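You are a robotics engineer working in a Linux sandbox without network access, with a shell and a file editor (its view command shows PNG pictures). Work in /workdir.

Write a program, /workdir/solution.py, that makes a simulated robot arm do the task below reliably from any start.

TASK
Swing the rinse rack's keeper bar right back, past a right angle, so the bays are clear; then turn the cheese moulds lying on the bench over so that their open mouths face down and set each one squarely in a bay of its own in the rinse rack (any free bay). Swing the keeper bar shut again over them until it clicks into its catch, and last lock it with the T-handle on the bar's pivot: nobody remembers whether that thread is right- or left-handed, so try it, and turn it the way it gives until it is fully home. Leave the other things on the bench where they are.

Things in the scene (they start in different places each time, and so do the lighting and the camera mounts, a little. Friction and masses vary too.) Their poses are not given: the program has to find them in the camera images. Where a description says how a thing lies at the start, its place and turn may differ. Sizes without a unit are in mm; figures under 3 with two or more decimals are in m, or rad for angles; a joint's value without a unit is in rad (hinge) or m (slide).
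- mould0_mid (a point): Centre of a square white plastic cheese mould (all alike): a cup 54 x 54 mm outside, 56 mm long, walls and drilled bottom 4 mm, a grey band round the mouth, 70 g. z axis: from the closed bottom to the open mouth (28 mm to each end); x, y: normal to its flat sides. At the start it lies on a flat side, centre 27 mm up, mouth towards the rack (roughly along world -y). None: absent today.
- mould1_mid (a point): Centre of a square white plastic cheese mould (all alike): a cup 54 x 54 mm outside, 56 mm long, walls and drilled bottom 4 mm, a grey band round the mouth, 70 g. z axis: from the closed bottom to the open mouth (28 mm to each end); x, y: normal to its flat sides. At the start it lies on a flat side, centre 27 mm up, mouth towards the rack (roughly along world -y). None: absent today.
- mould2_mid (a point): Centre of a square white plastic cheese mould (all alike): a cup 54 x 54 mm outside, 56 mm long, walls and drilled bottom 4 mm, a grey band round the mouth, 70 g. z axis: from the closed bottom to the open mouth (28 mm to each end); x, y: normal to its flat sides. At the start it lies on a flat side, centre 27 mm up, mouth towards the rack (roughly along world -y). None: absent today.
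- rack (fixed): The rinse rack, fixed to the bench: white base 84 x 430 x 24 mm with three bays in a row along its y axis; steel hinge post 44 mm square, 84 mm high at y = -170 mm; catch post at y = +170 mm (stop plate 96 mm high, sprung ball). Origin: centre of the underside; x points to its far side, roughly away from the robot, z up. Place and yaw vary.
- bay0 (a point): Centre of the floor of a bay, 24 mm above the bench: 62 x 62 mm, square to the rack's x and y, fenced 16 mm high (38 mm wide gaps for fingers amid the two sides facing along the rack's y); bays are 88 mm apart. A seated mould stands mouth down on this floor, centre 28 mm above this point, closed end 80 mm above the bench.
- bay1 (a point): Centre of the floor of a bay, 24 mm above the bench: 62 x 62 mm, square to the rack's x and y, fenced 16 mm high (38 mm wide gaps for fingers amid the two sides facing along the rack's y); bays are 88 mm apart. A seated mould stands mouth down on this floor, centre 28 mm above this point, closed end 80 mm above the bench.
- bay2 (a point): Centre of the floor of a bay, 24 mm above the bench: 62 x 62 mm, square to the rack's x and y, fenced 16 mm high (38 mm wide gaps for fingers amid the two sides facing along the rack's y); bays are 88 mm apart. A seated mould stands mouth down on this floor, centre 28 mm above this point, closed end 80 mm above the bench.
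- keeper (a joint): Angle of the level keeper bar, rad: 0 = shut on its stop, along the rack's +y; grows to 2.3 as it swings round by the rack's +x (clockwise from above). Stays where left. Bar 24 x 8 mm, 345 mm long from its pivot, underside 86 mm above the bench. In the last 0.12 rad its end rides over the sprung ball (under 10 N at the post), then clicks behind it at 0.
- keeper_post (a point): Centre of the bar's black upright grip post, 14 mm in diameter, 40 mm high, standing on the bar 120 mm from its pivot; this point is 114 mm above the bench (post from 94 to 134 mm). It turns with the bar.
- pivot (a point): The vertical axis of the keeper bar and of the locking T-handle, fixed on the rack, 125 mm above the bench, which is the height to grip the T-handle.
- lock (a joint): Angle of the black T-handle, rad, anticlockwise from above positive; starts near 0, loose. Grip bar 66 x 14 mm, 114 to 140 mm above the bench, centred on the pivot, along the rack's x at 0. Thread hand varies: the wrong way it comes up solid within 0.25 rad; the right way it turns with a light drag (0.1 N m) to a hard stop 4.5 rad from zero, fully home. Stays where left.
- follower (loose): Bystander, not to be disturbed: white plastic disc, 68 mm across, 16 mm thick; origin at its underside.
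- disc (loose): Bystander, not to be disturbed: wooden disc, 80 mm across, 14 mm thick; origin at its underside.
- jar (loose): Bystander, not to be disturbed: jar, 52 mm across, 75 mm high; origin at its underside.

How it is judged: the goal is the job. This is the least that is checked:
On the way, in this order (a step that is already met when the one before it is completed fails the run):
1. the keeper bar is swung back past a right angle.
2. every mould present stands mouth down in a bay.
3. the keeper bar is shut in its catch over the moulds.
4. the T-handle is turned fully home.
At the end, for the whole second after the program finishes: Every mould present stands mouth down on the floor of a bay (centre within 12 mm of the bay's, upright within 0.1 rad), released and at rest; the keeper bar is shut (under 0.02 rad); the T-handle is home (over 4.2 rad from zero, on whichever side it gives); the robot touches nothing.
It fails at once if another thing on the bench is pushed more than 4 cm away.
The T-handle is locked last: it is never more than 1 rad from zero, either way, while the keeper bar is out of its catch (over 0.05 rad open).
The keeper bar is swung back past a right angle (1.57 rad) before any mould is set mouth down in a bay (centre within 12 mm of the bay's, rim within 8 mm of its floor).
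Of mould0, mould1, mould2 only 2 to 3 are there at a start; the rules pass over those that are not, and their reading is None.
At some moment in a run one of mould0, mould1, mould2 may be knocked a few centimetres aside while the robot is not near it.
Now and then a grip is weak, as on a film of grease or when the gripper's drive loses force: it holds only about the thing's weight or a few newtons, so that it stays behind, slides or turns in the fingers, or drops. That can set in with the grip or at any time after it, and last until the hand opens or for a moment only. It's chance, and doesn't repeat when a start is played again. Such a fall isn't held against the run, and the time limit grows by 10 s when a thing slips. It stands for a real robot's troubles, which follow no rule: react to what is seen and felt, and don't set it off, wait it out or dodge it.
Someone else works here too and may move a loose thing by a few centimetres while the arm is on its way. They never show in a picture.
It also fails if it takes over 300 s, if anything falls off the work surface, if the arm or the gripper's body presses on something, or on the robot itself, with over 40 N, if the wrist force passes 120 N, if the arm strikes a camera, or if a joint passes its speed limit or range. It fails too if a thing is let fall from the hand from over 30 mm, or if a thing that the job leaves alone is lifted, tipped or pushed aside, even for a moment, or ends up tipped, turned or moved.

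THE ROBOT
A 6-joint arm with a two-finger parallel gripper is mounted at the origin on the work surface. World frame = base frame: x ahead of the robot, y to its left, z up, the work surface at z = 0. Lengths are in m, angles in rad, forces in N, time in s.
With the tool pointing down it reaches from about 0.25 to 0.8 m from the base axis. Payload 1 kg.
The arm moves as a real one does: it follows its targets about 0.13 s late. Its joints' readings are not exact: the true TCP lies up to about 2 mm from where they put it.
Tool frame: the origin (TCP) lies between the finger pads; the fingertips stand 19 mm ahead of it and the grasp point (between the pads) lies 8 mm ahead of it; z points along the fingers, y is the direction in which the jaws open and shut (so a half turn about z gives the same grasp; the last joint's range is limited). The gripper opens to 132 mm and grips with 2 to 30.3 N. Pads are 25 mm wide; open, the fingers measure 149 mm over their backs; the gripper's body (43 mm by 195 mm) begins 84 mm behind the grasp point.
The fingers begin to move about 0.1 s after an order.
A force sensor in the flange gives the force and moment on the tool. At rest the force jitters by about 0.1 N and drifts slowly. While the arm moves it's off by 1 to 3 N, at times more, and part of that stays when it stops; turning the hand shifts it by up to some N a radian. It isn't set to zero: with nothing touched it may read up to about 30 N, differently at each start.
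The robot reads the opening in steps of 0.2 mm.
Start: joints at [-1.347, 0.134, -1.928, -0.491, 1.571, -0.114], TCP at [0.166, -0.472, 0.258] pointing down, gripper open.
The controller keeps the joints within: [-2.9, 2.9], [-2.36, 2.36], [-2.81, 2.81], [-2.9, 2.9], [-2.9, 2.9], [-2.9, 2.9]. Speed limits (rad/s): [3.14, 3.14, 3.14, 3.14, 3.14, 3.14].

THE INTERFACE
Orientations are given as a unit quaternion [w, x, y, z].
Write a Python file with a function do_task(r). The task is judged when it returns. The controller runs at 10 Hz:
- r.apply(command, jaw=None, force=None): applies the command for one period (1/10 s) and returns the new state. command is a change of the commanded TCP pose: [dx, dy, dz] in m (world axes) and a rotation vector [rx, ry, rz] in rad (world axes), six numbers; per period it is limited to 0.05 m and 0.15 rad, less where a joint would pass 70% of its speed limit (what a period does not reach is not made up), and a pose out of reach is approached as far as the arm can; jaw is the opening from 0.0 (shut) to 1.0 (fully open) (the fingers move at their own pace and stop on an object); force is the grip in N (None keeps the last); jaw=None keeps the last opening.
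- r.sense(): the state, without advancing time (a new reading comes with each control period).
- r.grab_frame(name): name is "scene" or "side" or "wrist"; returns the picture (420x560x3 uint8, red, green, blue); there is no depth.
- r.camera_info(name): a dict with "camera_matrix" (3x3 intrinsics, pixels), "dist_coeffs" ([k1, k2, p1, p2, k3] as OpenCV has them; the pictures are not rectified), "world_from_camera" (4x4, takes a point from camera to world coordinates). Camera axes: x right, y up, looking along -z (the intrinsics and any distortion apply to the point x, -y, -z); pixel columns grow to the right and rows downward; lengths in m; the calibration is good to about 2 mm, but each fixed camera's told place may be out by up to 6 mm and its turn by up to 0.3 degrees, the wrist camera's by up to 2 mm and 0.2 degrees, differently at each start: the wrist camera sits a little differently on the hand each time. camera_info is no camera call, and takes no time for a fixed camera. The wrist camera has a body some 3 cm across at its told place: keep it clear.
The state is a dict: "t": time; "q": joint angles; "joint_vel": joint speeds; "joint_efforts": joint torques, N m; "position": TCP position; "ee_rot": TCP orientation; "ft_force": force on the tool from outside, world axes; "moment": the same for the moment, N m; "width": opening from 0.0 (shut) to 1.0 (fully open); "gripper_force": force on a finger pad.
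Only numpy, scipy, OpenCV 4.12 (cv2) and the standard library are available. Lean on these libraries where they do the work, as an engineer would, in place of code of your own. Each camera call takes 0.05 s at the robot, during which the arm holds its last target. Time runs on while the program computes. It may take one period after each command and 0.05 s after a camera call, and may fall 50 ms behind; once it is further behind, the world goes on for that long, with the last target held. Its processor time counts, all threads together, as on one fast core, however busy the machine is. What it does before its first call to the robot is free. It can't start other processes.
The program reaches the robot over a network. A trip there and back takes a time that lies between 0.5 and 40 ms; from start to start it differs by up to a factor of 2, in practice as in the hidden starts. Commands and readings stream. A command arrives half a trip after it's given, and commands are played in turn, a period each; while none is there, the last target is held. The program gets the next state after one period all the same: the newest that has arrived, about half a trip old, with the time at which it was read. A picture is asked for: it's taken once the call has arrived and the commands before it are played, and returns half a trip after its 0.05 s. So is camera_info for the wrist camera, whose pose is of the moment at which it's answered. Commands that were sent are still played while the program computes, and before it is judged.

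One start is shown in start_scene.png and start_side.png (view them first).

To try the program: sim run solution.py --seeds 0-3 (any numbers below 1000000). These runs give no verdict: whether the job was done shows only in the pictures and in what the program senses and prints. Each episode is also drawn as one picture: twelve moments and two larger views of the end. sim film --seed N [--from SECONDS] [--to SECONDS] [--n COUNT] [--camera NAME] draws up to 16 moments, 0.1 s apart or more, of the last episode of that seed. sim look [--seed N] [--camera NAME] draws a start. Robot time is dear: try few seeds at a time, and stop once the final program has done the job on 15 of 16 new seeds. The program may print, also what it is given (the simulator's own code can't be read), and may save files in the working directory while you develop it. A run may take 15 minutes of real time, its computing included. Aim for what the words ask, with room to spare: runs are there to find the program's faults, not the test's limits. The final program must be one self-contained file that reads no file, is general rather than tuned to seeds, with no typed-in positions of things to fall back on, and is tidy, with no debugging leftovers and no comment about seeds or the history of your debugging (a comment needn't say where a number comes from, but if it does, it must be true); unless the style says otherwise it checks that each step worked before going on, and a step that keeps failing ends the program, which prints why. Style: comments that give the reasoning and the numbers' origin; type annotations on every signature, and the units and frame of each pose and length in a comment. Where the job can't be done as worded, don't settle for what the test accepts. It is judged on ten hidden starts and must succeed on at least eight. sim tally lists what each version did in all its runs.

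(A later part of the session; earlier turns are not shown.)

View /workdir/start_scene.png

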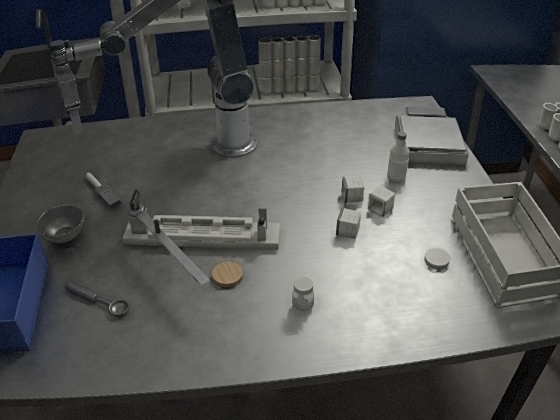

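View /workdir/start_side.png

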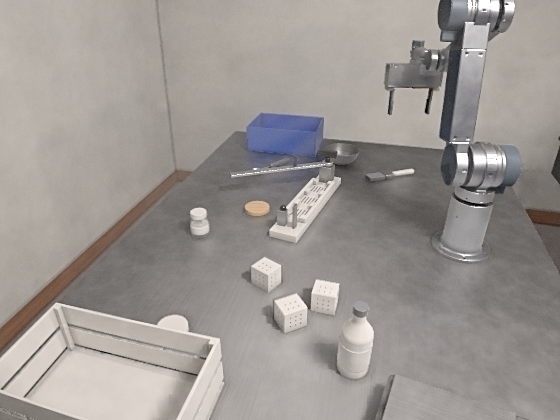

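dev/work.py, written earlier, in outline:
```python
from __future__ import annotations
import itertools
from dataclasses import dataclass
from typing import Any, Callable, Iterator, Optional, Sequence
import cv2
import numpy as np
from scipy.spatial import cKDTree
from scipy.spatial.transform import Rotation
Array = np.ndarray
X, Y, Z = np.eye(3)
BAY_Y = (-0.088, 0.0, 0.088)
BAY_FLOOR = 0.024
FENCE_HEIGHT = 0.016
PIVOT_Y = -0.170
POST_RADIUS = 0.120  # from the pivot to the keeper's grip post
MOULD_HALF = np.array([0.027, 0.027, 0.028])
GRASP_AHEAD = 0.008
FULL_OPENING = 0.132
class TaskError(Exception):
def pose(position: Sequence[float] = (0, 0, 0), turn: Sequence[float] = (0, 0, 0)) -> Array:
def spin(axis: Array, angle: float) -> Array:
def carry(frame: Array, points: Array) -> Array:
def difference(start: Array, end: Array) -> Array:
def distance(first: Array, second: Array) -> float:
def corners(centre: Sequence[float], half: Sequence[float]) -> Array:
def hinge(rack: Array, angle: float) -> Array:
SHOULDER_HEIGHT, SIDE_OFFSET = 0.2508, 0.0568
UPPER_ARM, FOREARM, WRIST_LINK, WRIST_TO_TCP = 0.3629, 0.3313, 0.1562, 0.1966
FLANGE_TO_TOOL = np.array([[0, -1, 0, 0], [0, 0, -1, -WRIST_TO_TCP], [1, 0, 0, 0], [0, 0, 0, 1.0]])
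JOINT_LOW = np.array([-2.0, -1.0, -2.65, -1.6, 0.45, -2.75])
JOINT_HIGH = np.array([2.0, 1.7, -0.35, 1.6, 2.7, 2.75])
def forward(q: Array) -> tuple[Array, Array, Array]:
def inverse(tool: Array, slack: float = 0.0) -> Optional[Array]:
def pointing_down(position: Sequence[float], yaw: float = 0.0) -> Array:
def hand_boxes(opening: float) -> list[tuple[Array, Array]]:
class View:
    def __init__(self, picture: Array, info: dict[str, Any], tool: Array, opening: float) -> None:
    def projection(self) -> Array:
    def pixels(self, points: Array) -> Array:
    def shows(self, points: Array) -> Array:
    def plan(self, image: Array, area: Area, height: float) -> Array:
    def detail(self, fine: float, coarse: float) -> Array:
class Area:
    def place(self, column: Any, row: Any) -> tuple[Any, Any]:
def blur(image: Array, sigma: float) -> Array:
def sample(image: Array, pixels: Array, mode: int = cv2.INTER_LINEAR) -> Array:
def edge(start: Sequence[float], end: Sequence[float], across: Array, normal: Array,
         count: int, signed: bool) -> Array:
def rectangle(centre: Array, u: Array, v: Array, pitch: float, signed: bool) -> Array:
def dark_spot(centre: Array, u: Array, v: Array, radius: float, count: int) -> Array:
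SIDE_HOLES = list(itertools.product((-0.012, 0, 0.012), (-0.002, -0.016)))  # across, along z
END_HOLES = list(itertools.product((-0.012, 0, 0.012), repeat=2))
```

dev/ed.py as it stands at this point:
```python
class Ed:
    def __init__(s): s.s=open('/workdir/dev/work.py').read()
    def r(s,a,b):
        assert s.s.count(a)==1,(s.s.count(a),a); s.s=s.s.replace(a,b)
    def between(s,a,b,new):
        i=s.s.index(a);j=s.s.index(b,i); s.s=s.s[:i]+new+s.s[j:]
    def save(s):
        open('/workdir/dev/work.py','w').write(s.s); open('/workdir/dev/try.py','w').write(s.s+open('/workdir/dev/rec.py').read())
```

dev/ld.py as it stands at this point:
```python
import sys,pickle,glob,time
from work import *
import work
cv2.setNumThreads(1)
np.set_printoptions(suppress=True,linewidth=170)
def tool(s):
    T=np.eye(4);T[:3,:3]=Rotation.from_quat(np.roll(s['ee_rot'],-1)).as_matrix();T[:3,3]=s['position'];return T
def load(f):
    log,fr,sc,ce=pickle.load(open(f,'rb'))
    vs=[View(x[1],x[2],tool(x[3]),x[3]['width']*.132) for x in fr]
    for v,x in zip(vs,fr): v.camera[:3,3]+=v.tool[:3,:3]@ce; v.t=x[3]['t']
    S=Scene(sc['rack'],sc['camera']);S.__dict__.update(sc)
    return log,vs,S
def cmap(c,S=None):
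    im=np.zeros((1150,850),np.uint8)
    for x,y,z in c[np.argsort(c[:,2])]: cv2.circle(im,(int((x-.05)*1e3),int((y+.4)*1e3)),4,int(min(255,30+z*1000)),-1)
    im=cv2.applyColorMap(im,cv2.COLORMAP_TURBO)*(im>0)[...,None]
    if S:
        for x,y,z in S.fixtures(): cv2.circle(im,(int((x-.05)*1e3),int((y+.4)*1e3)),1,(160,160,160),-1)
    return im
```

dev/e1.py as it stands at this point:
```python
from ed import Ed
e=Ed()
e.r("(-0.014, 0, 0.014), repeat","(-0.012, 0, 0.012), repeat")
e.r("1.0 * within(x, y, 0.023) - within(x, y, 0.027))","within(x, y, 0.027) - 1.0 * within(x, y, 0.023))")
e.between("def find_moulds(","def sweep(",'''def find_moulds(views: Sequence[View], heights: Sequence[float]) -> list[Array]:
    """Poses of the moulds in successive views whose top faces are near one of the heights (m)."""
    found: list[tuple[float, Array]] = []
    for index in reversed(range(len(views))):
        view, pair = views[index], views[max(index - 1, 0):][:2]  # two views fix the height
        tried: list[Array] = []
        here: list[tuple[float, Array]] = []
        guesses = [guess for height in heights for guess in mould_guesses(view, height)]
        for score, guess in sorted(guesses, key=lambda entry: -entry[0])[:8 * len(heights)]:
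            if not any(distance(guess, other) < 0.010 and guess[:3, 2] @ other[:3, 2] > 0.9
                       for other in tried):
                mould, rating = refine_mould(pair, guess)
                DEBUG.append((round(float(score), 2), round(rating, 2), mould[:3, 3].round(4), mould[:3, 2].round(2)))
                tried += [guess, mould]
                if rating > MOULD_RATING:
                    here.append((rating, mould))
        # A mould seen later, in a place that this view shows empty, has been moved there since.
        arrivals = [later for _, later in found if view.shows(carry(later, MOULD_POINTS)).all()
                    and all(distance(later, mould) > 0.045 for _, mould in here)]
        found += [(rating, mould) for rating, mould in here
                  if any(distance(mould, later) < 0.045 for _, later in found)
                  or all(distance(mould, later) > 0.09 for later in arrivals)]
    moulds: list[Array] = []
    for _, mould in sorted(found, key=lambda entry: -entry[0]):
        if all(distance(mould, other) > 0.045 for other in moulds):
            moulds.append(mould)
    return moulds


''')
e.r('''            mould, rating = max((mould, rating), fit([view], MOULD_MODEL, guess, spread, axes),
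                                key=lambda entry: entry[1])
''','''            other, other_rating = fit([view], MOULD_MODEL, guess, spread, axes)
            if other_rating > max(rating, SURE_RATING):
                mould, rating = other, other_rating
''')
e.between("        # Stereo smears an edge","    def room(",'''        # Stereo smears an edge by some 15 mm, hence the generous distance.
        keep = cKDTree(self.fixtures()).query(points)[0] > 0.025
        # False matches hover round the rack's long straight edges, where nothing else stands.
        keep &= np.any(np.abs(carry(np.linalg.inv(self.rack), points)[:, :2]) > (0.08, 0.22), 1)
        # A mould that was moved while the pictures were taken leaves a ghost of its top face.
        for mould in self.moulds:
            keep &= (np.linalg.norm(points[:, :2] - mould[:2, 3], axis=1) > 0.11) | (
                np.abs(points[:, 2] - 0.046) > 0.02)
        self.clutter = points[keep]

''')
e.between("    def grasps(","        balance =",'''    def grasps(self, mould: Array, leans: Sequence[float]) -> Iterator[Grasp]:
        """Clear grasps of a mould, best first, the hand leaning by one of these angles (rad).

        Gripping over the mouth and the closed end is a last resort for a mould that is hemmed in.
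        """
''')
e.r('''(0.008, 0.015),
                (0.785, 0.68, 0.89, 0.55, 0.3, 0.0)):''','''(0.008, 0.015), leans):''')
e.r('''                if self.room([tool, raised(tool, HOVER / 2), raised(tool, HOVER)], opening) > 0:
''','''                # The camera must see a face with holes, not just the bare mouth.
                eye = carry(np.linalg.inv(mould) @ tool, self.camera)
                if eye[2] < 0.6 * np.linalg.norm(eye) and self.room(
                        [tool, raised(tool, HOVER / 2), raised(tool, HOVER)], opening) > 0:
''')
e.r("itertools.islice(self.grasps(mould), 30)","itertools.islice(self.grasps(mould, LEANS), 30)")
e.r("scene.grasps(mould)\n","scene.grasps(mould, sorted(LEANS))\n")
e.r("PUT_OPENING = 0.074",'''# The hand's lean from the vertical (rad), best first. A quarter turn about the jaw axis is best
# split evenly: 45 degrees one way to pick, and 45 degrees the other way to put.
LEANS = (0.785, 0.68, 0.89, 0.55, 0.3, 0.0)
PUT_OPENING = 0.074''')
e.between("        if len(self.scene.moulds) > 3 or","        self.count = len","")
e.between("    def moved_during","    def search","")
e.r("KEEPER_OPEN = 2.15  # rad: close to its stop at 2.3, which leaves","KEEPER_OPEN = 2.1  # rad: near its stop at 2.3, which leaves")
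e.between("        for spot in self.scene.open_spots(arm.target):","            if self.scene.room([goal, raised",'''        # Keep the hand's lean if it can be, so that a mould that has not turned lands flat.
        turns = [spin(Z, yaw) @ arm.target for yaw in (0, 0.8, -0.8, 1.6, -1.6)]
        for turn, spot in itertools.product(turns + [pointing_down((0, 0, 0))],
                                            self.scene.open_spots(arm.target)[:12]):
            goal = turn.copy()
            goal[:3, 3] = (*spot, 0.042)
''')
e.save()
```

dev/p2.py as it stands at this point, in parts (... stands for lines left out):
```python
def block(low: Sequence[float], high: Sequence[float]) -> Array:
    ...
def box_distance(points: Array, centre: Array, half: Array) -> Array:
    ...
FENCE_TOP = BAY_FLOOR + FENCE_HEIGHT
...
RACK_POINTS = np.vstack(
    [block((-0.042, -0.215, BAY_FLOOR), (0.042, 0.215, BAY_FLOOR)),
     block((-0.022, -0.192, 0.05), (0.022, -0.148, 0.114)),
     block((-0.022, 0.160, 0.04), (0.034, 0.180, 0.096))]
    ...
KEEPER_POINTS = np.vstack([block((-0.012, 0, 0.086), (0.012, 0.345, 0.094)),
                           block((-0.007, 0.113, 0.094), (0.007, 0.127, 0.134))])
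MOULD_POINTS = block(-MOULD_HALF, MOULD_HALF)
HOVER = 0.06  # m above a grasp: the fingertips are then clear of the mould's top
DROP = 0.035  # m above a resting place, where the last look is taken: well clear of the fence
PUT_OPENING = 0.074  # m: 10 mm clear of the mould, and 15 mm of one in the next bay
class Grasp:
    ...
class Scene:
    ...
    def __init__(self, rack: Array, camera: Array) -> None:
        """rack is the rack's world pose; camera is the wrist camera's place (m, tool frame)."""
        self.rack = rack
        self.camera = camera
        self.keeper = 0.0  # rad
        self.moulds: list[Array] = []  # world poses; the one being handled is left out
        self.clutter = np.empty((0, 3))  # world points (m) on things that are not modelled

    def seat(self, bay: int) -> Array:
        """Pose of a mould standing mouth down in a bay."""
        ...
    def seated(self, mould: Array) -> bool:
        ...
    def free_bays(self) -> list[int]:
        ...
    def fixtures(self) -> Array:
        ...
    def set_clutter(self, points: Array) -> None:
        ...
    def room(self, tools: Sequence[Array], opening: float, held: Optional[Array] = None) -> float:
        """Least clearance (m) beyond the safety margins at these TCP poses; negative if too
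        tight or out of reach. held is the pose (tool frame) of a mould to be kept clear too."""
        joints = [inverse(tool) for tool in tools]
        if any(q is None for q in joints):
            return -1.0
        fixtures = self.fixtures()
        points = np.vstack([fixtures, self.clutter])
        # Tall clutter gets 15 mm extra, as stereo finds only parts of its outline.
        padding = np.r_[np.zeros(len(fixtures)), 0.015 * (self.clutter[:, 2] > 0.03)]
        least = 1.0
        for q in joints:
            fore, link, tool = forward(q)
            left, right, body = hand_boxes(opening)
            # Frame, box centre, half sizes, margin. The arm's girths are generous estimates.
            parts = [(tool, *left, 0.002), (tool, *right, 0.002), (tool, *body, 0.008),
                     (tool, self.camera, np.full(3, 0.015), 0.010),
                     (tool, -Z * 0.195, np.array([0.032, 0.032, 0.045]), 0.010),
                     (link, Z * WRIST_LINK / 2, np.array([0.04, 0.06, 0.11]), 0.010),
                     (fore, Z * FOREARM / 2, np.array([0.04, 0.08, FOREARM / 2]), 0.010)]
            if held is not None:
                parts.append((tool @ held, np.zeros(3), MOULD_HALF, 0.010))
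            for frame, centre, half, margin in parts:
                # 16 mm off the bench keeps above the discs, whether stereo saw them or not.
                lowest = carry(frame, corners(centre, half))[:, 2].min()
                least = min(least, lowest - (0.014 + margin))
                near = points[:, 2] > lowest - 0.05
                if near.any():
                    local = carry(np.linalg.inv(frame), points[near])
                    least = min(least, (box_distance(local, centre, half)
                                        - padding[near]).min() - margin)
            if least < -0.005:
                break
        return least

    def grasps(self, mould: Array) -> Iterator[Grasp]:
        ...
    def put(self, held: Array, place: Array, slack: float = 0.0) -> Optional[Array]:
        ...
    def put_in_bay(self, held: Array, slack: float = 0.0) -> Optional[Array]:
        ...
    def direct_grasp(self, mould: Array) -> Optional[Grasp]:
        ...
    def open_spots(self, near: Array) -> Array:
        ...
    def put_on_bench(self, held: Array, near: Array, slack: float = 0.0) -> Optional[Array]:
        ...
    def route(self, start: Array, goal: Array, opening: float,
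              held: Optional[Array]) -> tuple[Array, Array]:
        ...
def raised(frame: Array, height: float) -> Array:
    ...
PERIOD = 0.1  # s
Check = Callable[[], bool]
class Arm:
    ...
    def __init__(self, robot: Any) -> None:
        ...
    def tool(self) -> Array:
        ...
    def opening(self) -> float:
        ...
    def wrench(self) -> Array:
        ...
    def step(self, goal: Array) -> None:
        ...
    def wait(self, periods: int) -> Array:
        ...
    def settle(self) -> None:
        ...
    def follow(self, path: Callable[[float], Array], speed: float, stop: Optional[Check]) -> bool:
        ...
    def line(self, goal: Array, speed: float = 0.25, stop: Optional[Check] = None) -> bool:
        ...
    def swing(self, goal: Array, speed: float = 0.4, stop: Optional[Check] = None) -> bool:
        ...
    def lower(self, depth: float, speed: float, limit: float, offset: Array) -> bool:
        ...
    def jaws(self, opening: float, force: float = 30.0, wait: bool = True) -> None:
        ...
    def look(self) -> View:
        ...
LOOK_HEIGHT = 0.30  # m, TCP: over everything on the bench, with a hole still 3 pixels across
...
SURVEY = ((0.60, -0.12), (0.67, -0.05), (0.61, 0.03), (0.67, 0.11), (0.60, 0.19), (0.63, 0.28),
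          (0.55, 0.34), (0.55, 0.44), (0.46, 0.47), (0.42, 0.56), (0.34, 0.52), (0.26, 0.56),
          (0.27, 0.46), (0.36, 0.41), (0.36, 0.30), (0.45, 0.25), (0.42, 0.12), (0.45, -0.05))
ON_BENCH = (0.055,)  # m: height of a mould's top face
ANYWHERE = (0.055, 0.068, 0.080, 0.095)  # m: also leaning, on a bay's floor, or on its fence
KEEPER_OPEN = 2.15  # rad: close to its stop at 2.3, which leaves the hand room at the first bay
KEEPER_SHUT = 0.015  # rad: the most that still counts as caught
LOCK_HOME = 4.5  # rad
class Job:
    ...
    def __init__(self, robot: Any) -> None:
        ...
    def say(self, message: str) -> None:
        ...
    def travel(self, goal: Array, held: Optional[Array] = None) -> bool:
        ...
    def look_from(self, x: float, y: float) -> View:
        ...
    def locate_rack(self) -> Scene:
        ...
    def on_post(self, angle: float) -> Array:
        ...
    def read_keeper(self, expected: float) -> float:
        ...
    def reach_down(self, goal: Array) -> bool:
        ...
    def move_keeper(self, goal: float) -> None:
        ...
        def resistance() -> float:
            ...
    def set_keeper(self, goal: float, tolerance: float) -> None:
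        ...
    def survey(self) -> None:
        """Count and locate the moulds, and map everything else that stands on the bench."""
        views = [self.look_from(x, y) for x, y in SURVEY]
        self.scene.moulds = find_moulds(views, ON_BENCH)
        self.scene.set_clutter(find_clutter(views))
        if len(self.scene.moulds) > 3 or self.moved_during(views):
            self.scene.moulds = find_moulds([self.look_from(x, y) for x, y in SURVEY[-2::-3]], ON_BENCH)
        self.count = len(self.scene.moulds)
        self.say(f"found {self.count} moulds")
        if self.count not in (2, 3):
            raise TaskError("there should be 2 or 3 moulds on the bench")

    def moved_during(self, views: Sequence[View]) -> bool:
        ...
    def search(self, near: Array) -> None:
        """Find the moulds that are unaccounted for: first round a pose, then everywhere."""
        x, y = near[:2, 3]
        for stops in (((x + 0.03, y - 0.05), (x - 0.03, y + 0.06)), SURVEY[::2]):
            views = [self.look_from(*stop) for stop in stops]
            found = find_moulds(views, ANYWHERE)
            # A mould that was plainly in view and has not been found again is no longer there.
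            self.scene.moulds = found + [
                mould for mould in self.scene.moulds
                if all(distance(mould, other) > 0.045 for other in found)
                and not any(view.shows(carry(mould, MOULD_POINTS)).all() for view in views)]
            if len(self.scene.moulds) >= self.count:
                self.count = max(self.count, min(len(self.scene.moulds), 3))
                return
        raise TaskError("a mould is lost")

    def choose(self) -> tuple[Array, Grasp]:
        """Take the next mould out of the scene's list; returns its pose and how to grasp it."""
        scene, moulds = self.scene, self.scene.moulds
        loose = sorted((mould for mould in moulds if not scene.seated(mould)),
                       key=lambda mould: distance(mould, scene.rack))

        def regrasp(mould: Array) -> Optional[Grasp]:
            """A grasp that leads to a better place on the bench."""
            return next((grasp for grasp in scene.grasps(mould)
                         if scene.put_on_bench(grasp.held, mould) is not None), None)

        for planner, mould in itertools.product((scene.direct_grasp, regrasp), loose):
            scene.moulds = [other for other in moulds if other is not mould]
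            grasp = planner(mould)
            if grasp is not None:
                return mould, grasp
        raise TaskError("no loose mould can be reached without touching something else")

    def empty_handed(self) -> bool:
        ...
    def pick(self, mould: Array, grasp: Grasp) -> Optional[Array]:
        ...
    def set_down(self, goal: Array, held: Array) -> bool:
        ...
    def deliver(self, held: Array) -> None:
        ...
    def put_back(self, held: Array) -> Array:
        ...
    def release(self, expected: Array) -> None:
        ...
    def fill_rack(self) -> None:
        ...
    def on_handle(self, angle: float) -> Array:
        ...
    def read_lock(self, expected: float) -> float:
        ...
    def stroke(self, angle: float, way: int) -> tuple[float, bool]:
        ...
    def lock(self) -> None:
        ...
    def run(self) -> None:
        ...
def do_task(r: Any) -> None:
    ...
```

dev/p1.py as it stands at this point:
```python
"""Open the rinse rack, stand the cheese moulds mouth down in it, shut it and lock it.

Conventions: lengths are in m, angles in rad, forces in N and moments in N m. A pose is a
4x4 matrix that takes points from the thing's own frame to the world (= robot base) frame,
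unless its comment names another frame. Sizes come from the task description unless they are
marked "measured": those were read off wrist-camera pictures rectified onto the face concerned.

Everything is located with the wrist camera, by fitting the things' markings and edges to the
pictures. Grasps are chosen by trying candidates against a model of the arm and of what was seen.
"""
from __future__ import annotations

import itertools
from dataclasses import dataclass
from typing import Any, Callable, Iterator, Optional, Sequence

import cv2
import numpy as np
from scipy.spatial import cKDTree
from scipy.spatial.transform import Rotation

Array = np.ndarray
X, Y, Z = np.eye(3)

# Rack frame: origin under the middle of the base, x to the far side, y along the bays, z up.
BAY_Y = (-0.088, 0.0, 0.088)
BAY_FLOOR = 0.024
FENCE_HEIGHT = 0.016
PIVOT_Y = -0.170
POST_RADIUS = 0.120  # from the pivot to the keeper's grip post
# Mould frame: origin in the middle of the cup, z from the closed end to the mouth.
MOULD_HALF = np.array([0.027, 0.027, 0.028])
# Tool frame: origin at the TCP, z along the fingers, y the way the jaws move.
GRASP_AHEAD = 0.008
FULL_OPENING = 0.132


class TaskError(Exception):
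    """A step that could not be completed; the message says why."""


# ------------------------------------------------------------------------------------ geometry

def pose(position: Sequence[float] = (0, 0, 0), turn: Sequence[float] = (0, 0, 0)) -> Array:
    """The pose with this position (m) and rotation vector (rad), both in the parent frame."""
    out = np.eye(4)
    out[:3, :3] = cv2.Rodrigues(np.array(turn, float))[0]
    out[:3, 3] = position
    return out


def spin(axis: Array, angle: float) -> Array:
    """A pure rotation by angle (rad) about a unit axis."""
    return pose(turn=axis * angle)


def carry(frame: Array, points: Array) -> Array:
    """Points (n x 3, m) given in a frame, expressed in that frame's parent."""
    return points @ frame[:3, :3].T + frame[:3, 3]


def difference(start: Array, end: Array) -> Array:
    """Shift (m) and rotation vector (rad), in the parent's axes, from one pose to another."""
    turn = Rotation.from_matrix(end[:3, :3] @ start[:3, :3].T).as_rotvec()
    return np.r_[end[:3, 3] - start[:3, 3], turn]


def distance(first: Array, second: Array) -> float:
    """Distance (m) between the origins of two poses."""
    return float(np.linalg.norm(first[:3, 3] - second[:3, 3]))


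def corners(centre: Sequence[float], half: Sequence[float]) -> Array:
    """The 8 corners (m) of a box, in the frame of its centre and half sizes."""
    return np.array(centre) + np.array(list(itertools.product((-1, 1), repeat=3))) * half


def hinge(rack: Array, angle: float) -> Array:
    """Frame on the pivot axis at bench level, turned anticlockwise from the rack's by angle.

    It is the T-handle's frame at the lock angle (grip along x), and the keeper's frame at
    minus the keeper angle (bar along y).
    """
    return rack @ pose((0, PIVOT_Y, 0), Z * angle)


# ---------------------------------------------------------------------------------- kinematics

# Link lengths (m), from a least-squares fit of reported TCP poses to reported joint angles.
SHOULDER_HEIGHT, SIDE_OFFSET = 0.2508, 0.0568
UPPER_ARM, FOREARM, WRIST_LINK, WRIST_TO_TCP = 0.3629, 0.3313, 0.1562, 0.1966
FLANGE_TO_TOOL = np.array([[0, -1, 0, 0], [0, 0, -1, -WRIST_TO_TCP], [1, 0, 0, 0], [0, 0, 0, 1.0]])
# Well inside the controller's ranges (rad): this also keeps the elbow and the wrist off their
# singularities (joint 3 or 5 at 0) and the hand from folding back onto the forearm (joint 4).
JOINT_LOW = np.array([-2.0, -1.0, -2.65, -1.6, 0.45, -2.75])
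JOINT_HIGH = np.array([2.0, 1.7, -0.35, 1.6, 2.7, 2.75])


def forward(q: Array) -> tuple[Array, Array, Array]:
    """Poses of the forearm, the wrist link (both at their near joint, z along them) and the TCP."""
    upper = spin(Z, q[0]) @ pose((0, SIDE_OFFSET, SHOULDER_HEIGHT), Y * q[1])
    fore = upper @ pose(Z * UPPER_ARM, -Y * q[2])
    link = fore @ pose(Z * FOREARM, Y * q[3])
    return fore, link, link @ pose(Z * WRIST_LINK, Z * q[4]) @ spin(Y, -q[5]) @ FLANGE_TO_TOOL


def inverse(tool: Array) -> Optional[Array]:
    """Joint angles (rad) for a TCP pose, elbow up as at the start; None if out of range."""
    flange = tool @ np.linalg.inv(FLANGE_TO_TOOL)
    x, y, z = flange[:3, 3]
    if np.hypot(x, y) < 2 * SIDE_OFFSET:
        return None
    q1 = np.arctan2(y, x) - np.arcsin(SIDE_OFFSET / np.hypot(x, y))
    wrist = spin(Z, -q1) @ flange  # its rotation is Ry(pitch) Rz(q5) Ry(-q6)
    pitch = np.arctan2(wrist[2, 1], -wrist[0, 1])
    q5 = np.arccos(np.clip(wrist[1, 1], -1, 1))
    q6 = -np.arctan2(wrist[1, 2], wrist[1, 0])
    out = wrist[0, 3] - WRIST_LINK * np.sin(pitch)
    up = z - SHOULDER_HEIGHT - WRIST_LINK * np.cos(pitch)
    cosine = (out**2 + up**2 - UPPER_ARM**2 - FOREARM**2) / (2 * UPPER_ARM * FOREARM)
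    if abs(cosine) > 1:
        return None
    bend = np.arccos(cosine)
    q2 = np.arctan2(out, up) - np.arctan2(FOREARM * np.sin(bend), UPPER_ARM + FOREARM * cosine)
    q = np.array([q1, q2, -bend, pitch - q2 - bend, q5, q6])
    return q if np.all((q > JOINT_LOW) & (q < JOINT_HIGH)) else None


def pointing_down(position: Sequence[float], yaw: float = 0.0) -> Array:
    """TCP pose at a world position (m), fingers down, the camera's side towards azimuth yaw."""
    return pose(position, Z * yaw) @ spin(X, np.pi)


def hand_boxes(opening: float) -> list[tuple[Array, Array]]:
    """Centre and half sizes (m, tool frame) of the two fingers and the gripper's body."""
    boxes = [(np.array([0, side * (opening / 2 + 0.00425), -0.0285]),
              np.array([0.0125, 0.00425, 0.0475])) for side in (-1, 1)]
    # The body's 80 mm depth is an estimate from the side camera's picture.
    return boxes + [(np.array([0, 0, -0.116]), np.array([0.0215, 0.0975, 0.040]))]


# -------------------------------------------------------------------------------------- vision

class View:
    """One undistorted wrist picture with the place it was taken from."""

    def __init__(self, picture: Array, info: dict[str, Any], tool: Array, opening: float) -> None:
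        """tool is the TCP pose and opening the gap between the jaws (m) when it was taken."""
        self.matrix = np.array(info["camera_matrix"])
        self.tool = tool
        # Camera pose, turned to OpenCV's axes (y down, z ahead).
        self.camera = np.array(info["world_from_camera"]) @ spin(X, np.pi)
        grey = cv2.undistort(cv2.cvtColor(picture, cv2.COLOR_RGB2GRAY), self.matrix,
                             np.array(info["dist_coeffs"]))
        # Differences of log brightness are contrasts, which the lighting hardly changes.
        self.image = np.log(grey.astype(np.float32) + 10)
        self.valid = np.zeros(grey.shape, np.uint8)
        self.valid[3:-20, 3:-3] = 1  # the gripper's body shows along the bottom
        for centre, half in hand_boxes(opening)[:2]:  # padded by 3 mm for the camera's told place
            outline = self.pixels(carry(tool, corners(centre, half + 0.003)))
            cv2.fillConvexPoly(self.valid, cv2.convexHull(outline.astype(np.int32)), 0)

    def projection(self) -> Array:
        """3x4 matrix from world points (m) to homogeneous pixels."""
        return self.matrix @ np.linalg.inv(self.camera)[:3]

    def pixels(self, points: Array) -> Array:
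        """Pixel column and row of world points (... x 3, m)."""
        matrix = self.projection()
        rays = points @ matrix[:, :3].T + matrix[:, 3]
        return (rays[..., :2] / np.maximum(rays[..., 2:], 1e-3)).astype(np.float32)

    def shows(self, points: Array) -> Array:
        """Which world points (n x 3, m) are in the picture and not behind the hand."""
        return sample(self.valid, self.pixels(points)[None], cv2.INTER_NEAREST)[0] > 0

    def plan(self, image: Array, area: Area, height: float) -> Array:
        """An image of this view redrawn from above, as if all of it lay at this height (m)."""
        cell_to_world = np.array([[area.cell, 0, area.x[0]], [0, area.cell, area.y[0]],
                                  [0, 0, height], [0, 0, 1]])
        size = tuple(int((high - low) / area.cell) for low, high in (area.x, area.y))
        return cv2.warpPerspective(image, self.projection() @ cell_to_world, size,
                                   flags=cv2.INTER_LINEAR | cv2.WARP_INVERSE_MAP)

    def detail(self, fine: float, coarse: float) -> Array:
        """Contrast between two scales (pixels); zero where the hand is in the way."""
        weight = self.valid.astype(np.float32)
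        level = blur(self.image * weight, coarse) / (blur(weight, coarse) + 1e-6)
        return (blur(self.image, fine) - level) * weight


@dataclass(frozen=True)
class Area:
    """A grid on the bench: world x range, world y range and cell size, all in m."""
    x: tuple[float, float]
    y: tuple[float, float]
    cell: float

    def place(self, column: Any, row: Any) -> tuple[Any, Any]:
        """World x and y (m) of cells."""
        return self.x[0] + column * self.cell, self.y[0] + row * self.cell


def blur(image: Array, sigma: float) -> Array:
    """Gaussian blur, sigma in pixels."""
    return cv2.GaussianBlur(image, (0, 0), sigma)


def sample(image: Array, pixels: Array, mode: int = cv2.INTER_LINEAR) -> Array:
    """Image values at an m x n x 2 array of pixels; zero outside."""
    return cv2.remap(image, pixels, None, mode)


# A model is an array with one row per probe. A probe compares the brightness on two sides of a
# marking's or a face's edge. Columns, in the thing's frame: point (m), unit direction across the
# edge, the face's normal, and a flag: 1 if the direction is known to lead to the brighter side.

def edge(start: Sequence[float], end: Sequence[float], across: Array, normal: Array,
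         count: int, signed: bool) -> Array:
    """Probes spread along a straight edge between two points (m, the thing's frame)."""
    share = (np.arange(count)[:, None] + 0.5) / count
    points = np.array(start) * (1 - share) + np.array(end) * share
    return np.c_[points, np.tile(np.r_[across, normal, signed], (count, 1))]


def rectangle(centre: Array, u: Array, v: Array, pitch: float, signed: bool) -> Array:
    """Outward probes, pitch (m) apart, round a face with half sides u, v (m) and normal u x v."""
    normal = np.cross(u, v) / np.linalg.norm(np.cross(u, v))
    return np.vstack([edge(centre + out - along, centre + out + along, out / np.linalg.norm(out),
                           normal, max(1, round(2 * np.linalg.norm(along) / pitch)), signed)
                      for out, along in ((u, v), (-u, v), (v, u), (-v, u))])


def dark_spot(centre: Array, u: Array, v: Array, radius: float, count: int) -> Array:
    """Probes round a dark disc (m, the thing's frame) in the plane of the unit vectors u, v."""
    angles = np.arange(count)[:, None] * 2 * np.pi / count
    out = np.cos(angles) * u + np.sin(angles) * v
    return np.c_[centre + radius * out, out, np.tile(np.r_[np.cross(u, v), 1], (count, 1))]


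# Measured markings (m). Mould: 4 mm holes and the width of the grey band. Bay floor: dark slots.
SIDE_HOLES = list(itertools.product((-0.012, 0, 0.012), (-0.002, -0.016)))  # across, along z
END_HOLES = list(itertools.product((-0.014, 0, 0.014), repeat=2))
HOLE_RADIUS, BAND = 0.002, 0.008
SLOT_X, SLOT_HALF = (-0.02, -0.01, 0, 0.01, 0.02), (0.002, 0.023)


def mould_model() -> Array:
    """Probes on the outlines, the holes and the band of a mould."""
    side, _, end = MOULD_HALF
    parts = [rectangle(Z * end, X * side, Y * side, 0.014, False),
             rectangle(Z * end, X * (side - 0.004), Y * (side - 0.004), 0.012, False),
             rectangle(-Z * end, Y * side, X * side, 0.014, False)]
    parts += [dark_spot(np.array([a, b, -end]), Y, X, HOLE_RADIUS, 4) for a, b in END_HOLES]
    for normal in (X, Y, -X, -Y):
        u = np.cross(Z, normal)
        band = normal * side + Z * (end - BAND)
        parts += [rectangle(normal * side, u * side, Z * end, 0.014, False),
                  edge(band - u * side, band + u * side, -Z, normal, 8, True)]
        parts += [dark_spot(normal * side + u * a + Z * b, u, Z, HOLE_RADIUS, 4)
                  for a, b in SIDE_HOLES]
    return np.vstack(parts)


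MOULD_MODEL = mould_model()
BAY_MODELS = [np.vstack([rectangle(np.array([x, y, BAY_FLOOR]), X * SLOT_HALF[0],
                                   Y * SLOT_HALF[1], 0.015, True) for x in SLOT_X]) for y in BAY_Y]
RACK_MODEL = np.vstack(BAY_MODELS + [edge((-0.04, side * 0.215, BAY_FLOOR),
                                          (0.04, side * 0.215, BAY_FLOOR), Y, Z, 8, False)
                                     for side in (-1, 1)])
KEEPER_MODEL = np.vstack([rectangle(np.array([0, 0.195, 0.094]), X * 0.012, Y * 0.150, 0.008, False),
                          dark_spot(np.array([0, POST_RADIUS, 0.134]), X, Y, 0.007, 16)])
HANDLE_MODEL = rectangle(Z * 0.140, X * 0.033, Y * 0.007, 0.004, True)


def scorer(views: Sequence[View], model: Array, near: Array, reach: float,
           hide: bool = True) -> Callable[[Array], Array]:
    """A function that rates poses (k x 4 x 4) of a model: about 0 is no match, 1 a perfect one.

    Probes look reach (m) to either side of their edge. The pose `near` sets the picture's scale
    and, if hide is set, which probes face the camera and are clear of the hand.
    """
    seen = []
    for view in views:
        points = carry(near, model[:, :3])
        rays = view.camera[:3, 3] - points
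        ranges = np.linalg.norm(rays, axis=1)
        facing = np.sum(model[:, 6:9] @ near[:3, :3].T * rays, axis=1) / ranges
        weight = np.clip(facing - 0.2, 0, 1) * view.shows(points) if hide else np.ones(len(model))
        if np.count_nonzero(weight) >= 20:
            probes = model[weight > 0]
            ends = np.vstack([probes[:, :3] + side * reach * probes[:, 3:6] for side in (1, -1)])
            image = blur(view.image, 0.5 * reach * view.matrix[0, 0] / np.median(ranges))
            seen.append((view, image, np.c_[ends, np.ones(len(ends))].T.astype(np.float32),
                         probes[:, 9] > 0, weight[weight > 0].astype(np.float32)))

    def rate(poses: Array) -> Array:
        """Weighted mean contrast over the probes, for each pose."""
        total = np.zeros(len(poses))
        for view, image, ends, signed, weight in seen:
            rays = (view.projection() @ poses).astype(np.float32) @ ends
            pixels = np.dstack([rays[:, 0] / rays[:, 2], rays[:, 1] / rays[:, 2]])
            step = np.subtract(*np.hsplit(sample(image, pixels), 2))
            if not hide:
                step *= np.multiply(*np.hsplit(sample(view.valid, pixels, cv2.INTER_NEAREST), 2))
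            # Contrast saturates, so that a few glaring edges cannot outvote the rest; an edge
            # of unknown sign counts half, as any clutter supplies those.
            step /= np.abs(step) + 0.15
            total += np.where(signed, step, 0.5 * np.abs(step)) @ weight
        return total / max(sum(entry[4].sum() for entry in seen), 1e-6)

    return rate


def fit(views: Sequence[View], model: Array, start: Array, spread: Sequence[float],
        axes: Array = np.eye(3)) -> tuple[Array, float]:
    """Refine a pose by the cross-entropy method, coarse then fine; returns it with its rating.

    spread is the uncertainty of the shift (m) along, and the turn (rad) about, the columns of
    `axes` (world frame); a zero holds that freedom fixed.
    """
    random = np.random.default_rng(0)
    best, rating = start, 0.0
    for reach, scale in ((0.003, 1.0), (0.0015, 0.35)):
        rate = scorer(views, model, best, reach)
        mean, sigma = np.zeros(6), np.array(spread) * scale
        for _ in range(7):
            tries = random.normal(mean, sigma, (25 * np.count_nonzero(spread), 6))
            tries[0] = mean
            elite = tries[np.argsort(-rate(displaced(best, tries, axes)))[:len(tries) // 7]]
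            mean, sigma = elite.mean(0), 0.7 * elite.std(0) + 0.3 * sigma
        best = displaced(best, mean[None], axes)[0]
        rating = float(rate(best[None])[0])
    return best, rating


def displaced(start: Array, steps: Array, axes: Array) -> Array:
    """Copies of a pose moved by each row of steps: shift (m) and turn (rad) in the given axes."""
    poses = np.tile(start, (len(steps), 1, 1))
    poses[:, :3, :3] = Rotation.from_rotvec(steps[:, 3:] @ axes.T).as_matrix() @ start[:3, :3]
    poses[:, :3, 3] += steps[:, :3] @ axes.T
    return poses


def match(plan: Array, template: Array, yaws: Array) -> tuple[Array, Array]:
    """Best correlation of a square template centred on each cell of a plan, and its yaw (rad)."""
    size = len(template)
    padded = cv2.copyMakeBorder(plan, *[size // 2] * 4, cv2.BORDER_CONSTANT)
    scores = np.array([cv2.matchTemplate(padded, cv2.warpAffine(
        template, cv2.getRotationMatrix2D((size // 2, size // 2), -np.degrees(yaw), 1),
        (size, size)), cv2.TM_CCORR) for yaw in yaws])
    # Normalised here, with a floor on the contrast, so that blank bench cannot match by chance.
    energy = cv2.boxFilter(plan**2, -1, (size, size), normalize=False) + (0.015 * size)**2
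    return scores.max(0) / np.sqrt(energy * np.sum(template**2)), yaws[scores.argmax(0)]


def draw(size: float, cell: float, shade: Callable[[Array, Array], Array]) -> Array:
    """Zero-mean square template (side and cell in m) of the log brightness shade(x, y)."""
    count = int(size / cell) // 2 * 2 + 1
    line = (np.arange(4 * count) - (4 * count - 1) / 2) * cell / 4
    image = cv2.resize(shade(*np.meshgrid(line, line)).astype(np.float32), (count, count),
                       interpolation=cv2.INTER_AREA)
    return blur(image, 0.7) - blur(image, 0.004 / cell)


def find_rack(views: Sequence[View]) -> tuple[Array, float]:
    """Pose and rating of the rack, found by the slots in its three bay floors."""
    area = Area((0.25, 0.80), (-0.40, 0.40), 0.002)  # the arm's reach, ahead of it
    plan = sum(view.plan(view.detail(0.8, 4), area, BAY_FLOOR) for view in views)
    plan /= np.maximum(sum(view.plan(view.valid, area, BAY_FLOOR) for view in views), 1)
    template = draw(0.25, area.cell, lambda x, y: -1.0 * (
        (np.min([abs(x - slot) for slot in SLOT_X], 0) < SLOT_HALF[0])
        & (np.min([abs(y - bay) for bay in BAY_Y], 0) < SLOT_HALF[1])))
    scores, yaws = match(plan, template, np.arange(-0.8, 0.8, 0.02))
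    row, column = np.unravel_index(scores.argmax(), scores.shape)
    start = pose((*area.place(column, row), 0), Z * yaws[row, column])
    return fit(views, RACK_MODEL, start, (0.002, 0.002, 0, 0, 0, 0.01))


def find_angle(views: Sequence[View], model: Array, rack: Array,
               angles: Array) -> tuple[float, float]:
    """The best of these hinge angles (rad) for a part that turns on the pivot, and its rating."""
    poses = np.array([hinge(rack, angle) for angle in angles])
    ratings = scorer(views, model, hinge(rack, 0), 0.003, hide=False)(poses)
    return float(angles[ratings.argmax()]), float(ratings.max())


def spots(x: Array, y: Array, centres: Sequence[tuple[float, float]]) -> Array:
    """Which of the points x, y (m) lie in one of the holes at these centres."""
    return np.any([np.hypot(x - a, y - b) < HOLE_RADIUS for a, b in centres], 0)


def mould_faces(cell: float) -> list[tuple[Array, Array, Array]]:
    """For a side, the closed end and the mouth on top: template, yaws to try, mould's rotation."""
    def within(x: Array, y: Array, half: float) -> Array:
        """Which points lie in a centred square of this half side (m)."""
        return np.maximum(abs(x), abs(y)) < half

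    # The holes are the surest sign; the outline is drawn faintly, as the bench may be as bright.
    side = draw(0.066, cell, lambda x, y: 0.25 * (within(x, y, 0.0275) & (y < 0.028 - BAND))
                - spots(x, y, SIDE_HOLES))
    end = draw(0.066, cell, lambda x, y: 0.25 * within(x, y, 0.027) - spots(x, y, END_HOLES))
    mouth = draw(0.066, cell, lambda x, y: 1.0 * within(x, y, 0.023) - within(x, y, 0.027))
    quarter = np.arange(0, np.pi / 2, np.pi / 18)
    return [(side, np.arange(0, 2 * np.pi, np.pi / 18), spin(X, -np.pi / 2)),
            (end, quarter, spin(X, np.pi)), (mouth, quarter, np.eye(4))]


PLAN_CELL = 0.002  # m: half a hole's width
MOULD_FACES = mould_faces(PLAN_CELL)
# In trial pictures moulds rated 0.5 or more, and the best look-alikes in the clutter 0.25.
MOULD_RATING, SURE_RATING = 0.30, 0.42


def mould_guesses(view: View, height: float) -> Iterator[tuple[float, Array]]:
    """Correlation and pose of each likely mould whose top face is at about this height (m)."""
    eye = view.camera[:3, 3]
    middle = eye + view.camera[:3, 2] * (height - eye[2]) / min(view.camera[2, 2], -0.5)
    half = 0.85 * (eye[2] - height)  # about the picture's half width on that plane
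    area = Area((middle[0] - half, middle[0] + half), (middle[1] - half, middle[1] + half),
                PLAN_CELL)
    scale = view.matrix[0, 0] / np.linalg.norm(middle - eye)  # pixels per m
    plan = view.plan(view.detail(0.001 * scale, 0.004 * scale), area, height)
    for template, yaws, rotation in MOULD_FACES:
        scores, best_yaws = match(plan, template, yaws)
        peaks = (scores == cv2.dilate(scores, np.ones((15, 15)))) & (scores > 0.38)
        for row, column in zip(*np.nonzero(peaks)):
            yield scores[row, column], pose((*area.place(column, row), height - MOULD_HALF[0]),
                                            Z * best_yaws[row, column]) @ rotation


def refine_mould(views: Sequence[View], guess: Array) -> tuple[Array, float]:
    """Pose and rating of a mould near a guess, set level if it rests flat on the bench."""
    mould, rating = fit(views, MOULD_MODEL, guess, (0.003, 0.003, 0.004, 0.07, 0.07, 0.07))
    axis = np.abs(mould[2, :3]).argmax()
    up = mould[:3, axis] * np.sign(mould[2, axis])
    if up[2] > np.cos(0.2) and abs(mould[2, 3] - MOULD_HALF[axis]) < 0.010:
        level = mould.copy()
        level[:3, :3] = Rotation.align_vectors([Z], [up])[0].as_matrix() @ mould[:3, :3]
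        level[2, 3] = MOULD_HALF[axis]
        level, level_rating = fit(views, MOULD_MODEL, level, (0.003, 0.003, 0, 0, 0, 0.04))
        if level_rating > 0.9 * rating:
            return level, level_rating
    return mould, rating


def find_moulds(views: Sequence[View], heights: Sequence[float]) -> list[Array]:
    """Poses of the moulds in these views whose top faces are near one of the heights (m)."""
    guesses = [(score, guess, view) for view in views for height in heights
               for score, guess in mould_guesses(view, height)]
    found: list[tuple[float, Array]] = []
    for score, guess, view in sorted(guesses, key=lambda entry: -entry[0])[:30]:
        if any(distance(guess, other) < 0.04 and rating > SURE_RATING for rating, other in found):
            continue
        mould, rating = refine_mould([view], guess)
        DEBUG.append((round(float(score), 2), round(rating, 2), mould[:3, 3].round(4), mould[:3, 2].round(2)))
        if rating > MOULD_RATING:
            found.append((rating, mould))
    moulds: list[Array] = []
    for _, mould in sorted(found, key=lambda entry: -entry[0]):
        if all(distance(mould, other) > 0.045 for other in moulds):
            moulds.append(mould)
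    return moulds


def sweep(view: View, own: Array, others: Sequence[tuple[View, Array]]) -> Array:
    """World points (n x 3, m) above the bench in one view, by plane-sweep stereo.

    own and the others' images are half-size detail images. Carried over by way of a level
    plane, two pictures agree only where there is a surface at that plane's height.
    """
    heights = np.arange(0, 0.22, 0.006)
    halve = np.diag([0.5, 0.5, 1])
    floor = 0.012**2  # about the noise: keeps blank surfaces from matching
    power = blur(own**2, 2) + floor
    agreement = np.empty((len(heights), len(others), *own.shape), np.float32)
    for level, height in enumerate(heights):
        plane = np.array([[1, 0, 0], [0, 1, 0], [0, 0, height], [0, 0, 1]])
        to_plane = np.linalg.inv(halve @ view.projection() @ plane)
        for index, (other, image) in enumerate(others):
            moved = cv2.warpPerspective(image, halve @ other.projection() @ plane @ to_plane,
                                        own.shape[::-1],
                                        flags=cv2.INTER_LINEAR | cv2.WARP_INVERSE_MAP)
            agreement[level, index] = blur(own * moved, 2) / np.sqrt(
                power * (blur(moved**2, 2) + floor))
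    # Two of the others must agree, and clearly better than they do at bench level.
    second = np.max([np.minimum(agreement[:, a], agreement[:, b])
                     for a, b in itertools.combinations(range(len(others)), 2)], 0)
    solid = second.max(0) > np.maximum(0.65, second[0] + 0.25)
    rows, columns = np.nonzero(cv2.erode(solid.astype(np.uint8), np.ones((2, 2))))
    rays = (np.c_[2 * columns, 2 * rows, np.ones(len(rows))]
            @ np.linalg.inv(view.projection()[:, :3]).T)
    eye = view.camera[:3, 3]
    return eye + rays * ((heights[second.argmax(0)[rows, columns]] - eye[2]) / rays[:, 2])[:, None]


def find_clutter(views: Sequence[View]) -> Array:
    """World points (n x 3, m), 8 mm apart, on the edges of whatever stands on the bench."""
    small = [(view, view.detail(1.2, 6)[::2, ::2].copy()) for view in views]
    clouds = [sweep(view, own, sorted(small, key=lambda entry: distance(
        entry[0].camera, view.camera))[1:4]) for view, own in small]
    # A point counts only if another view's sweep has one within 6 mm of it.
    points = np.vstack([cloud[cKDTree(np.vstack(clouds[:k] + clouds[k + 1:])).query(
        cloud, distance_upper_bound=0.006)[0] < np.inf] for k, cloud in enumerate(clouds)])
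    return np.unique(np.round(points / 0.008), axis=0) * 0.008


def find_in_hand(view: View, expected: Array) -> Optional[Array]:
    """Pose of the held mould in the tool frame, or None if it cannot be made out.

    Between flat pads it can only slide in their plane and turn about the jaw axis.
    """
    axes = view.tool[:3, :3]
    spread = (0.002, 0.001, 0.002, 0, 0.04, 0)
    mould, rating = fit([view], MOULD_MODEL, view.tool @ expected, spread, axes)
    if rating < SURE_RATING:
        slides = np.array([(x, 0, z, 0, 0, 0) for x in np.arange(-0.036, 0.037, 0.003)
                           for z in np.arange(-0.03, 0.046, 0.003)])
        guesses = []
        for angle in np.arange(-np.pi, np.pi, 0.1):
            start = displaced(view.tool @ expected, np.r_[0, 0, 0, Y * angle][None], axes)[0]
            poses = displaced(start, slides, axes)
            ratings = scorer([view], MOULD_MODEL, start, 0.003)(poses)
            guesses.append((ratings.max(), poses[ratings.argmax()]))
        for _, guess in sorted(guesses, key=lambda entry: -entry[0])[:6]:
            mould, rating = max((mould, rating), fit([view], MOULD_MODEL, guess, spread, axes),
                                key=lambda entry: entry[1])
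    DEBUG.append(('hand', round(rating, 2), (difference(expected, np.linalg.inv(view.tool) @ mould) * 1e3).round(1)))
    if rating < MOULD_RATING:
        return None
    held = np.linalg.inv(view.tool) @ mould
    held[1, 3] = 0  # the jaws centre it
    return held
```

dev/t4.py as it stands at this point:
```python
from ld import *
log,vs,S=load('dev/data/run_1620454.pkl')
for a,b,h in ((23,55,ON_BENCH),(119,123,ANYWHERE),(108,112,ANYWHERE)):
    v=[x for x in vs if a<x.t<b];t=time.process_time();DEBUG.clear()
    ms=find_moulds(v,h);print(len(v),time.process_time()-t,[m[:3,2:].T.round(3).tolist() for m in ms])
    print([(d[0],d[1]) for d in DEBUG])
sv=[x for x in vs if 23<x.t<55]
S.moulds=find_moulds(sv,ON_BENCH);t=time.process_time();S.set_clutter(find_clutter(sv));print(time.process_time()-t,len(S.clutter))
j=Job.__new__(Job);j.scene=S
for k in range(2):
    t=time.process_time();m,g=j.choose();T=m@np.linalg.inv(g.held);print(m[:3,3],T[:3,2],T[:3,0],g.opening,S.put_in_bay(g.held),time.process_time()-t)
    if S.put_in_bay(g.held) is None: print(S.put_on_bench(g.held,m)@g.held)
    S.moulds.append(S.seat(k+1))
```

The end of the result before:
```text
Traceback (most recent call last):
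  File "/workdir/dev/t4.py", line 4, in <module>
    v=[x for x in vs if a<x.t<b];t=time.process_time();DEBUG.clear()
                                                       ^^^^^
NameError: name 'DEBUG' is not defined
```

```bash
cd /workdir; sed -i 's/^import work/import work\nDEBUG=work.DEBUG=[]/' dev/ld.py; export OMP_NUM_THREADS=1; python3 dev/t4.py
```

```text
23 3.4805764310000002 [[[0.325, -0.946, 0.0], [0.341, 0.364, 0.027]], [[-0.404, -0.915, 0.0], [0.636, 0.096, 0.027]], [[0.114, -0.993, 0.0], [0.388, 0.388, 0.027]]]
[(0.46, 0.54), (0.46, 0.6), (0.44, 0.24), (0.42, 0.47), (0.58, 0.58), (0.45, 0.11), (0.42, 0.12), (0.41, 0.26), (0.39, 0.34), (0.39, 0.08), (0.39, 0.09), (0.38, 0.08), (0.53, 0.61), (0.44, 0.46), (0.43, 0.16), (0.4, 0.14), (0.53, 0.57), (0.46, 0.19), (0.42, 0.25), (0.5, 0.57), (0.4, 0.22), (0.45, 0.56), (0.4, 0.24), (0.39, 0.18), (0.56, 0.6), (0.43, 0.28), (0.56, 0.63), (0.44, 0.3), (0.56, 0.63), (0.51, 0.19), (0.43, 0.3), (0.58, 0.62), (0.42, 0.22), (0.41, 0.42), (0.4, 0.18), (0.55, 0.61), (0.4, 0.16), (0.39, 0.19), (0.38, 0.08), (0.57, 0.58), (0.44, 0.17), (0.42, 0.48), (0.41, 0.12), (0.51, 0.24), (0.5, 0.12), (0.44, 0.19), (0.42, 0.18), (0.41, 0.09), (0.39, 0.08), (0.54, 0.59), (0.46, 0.1), (0.41, 0.36), (0.39, 0.07), (0.39, 0.07), (0.53, 0.58), (0.43, 0.1), (0.43, 0.11), (0.41, 0.28), (0.39, 0.24), (0.38, 0.35), (0.54, 0.58), (0.45, 0.59), (0.41, 0.38), (0.39, 0.32), (0.51, 0.55), (0.51, 0.6), (0.43, 0.22), (0.41, 0.51), (0.39, 0.41), (0.48, 0.63), (0.46, 0.22), (0.42, 0.47), (0.44, 0.63), (0.47, 0.61), (0.39, 0.29), (0.54, 0.58), (0.38, 0.38), (0.49, 0.58)]
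2 0.802130805 [[[-0.083, 0.015, -0.996], [0.44, -0.08, 0.052]]]
[(0.46, 0.62), (0.38, 0.63), (0.52, 0.63), (0.5, 0.64), (0.43, 0.6), (0.43, 0.45), (0.43, 0.29), (0.42, 0.2), (0.4, 0.19), (0.4, 0.44)]
1 0.11261671099999937 []
[]
2.8767294850000003 1938
[0.34118756 0.36443568 0.027     ] [ 0. -0. -1.] [0.94568636 0.32508045 0.        ] 0.09 None 1.9320401920000005
[[-0.99418817 -0.         -0.10765636  0.32      ]
 [ 0.10765636 -0.         -0.99418817  0.23      ]
 [ 0.         -1.          0.          0.027     ]
 [ 0.          0.          0.          1.        ]]
[0.38819734 0.38808808 0.027     ] [-0. -0. -1.] [ 0.11419586 -0.99345826 -0.        ] 0.09 None 1.4592763610000006
[[-0.9240954  -0.          0.38216185  0.38      ]
 [-0.38216185 -0.         -0.9240954   0.38      ]
 [ 0.         -1.          0.          0.027     ]
 [ 0.          0.          0.          1.        ]]
```

```bash
cd /workdir; cat > dev/e2.py <<'E'
from ed import Ed
e=Ed()
e.between("def find_moulds(","def sweep(",'''def find_moulds(views: Sequence[View], heights: Sequence[float], least: float) -> list[Array]:
    """Poses of the moulds, rated above least, whose top faces are near one of the heights (m).

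    The views are in the order in which they were taken.
    """
    found: list[tuple[float, int, Array]] = []
    for index, view in enumerate(views):
        pair = views[max(index - 1, 0):][:2]  # a second view fixes the height
        tried: list[Array] = []
        guesses = [guess for height in heights for guess in mould_guesses(view, height)]
        for score, guess in sorted(guesses, key=lambda entry: -entry[0])[:6 * len(heights)]:
            if not any(distance(guess, other) < 0.010 and guess[:3, 2] @ other[:3, 2] > 0.9
                       for other in tried):
                mould, rating = refine_mould(pair, guess)
                DEBUG.append((round(float(score), 2), round(rating, 2), mould[:3, 3].round(4), mould[:3, 2].round(2)))
                tried += [guess, mould]
                if rating > least:
                    found.append((rating, index, mould))
    moulds: list[tuple[Array, list[int]]] = []  # the best pose at each place, and its views
    for _, _, mould in sorted(found, key=lambda entry: -entry[0]):
        if all(distance(mould, other) > 0.045 for other, _ in moulds):
            moulds.append((mould, [k for _, k, other in found if distance(mould, other) < 0.02]))
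    # One that was seen only before a near neighbour appeared is that neighbour, since moved.
    return [mould for mould, seen in moulds if not any(
        distance(mould, other) < 0.09 and max(seen) < min(later) for other, later in moulds)]


''')
e.r("find_moulds(views, ON_BENCH)","find_moulds(views, ON_BENCH, SURE_RATING)")
e.r("find_moulds(views, ANYWHERE)","find_moulds(views, ANYWHERE, MOULD_RATING)")
e.r("set level if it rests flat on the bench.","set level if it rests on bench or bay floor.")
e.r('''    if up[2] > np.cos(0.2) and abs(mould[2, 3] - MOULD_HALF[axis]) < 0.010:''','''    rest = MOULD_HALF[axis] + (BAY_FLOOR if mould[2, 3] > 0.04 else 0.0)
    if up[2] > np.cos(0.18) and abs(mould[2, 3] - rest) < 0.008:''')
e.r("level[2, 3] = MOULD_HALF[axis]","level[2, 3] = rest")
e.r('''        # Tall clutter gets 15 mm extra, as stereo finds only parts of its outline.
        padding = np.r_[np.zeros(len(fixtures)), 0.015 * (self.clutter[:, 2] > 0.03)]
''','''        padding = np.r_[np.zeros(len(fixtures)), self.padding * (self.clutter[:, 2] > 0.03)]
''')
e.r('''not modelled

''','''not modelled
        self.padding = PADDINGS[0]

''')
e.r("PUT_OPENING = 0.074",'''# Extra room (m) round tall clutter. Stereo may miss part of an outline, so some is wanted; but it
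# also smears an outline by over 10 mm, which can be drawn on if there is no other way.
PADDINGS = (0.008, -0.006)
PUT_OPENING = 0.074''')
e.r('''        for planner, mould in itertools.product((scene.direct_grasp, regrasp), loose):
''','''        for padding, planner, mould in itertools.product(PADDINGS, (scene.direct_grasp, regrasp),
                                                         loose):
            scene.padding = padding
''')
e.save()
E
python3 dev/e2.py; sed -i 's/find_moulds(v,h)/find_moulds(v,h,.3)/; s/find_moulds(sv,ON_BENCH)/find_moulds(sv,ON_BENCH,.42)/; /print(\[(d/d' dev/t4.py; echo "cv2.imwrite('dev/a.png',cmap(S.clutter,S))" >> dev/t4.py; OMP_NUM_THREADS=1 python3 dev/t4.py
```

```text
23 2.945772023 [[[0.325, -0.946, 0.0], [0.341, 0.364, 0.027]], [[-0.404, -0.915, 0.0], [0.636, 0.096, 0.027]]]
2 0.8248835170000004 [[[-0.0, -0.0, -1.0], [0.442, -0.08, 0.052]]]
1 0.10425430999999996 []
2.802530067 1951
[0.63583981 0.0963556  0.027     ] [-0.47822959  0.21094644 -0.85252452] [ 0.78001227 -0.34406238 -0.52268723] 0.09 None 1.089969258
[[-0.99418817 -0.         -0.10765636  0.59      ]
 [ 0.10765636 -0.         -0.99418817  0.2       ]
 [ 0.         -1.          0.          0.027     ]
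 [ 0.          0.          0.          1.        ]]
[0.34118756 0.36443568 0.027     ] [ 0.  0. -1.] [ 0.32508045 -0.94568636 -0.        ] 0.09 None 0.26322041099999893
[[-0.99418817 -0.         -0.10765636  0.32      ]
 [ 0.10765636 -0.         -0.99418817  0.26      ]
 [ 0.         -1.          0.          0.027     ]
 [ 0.          0.          0.          1.        ]]
```

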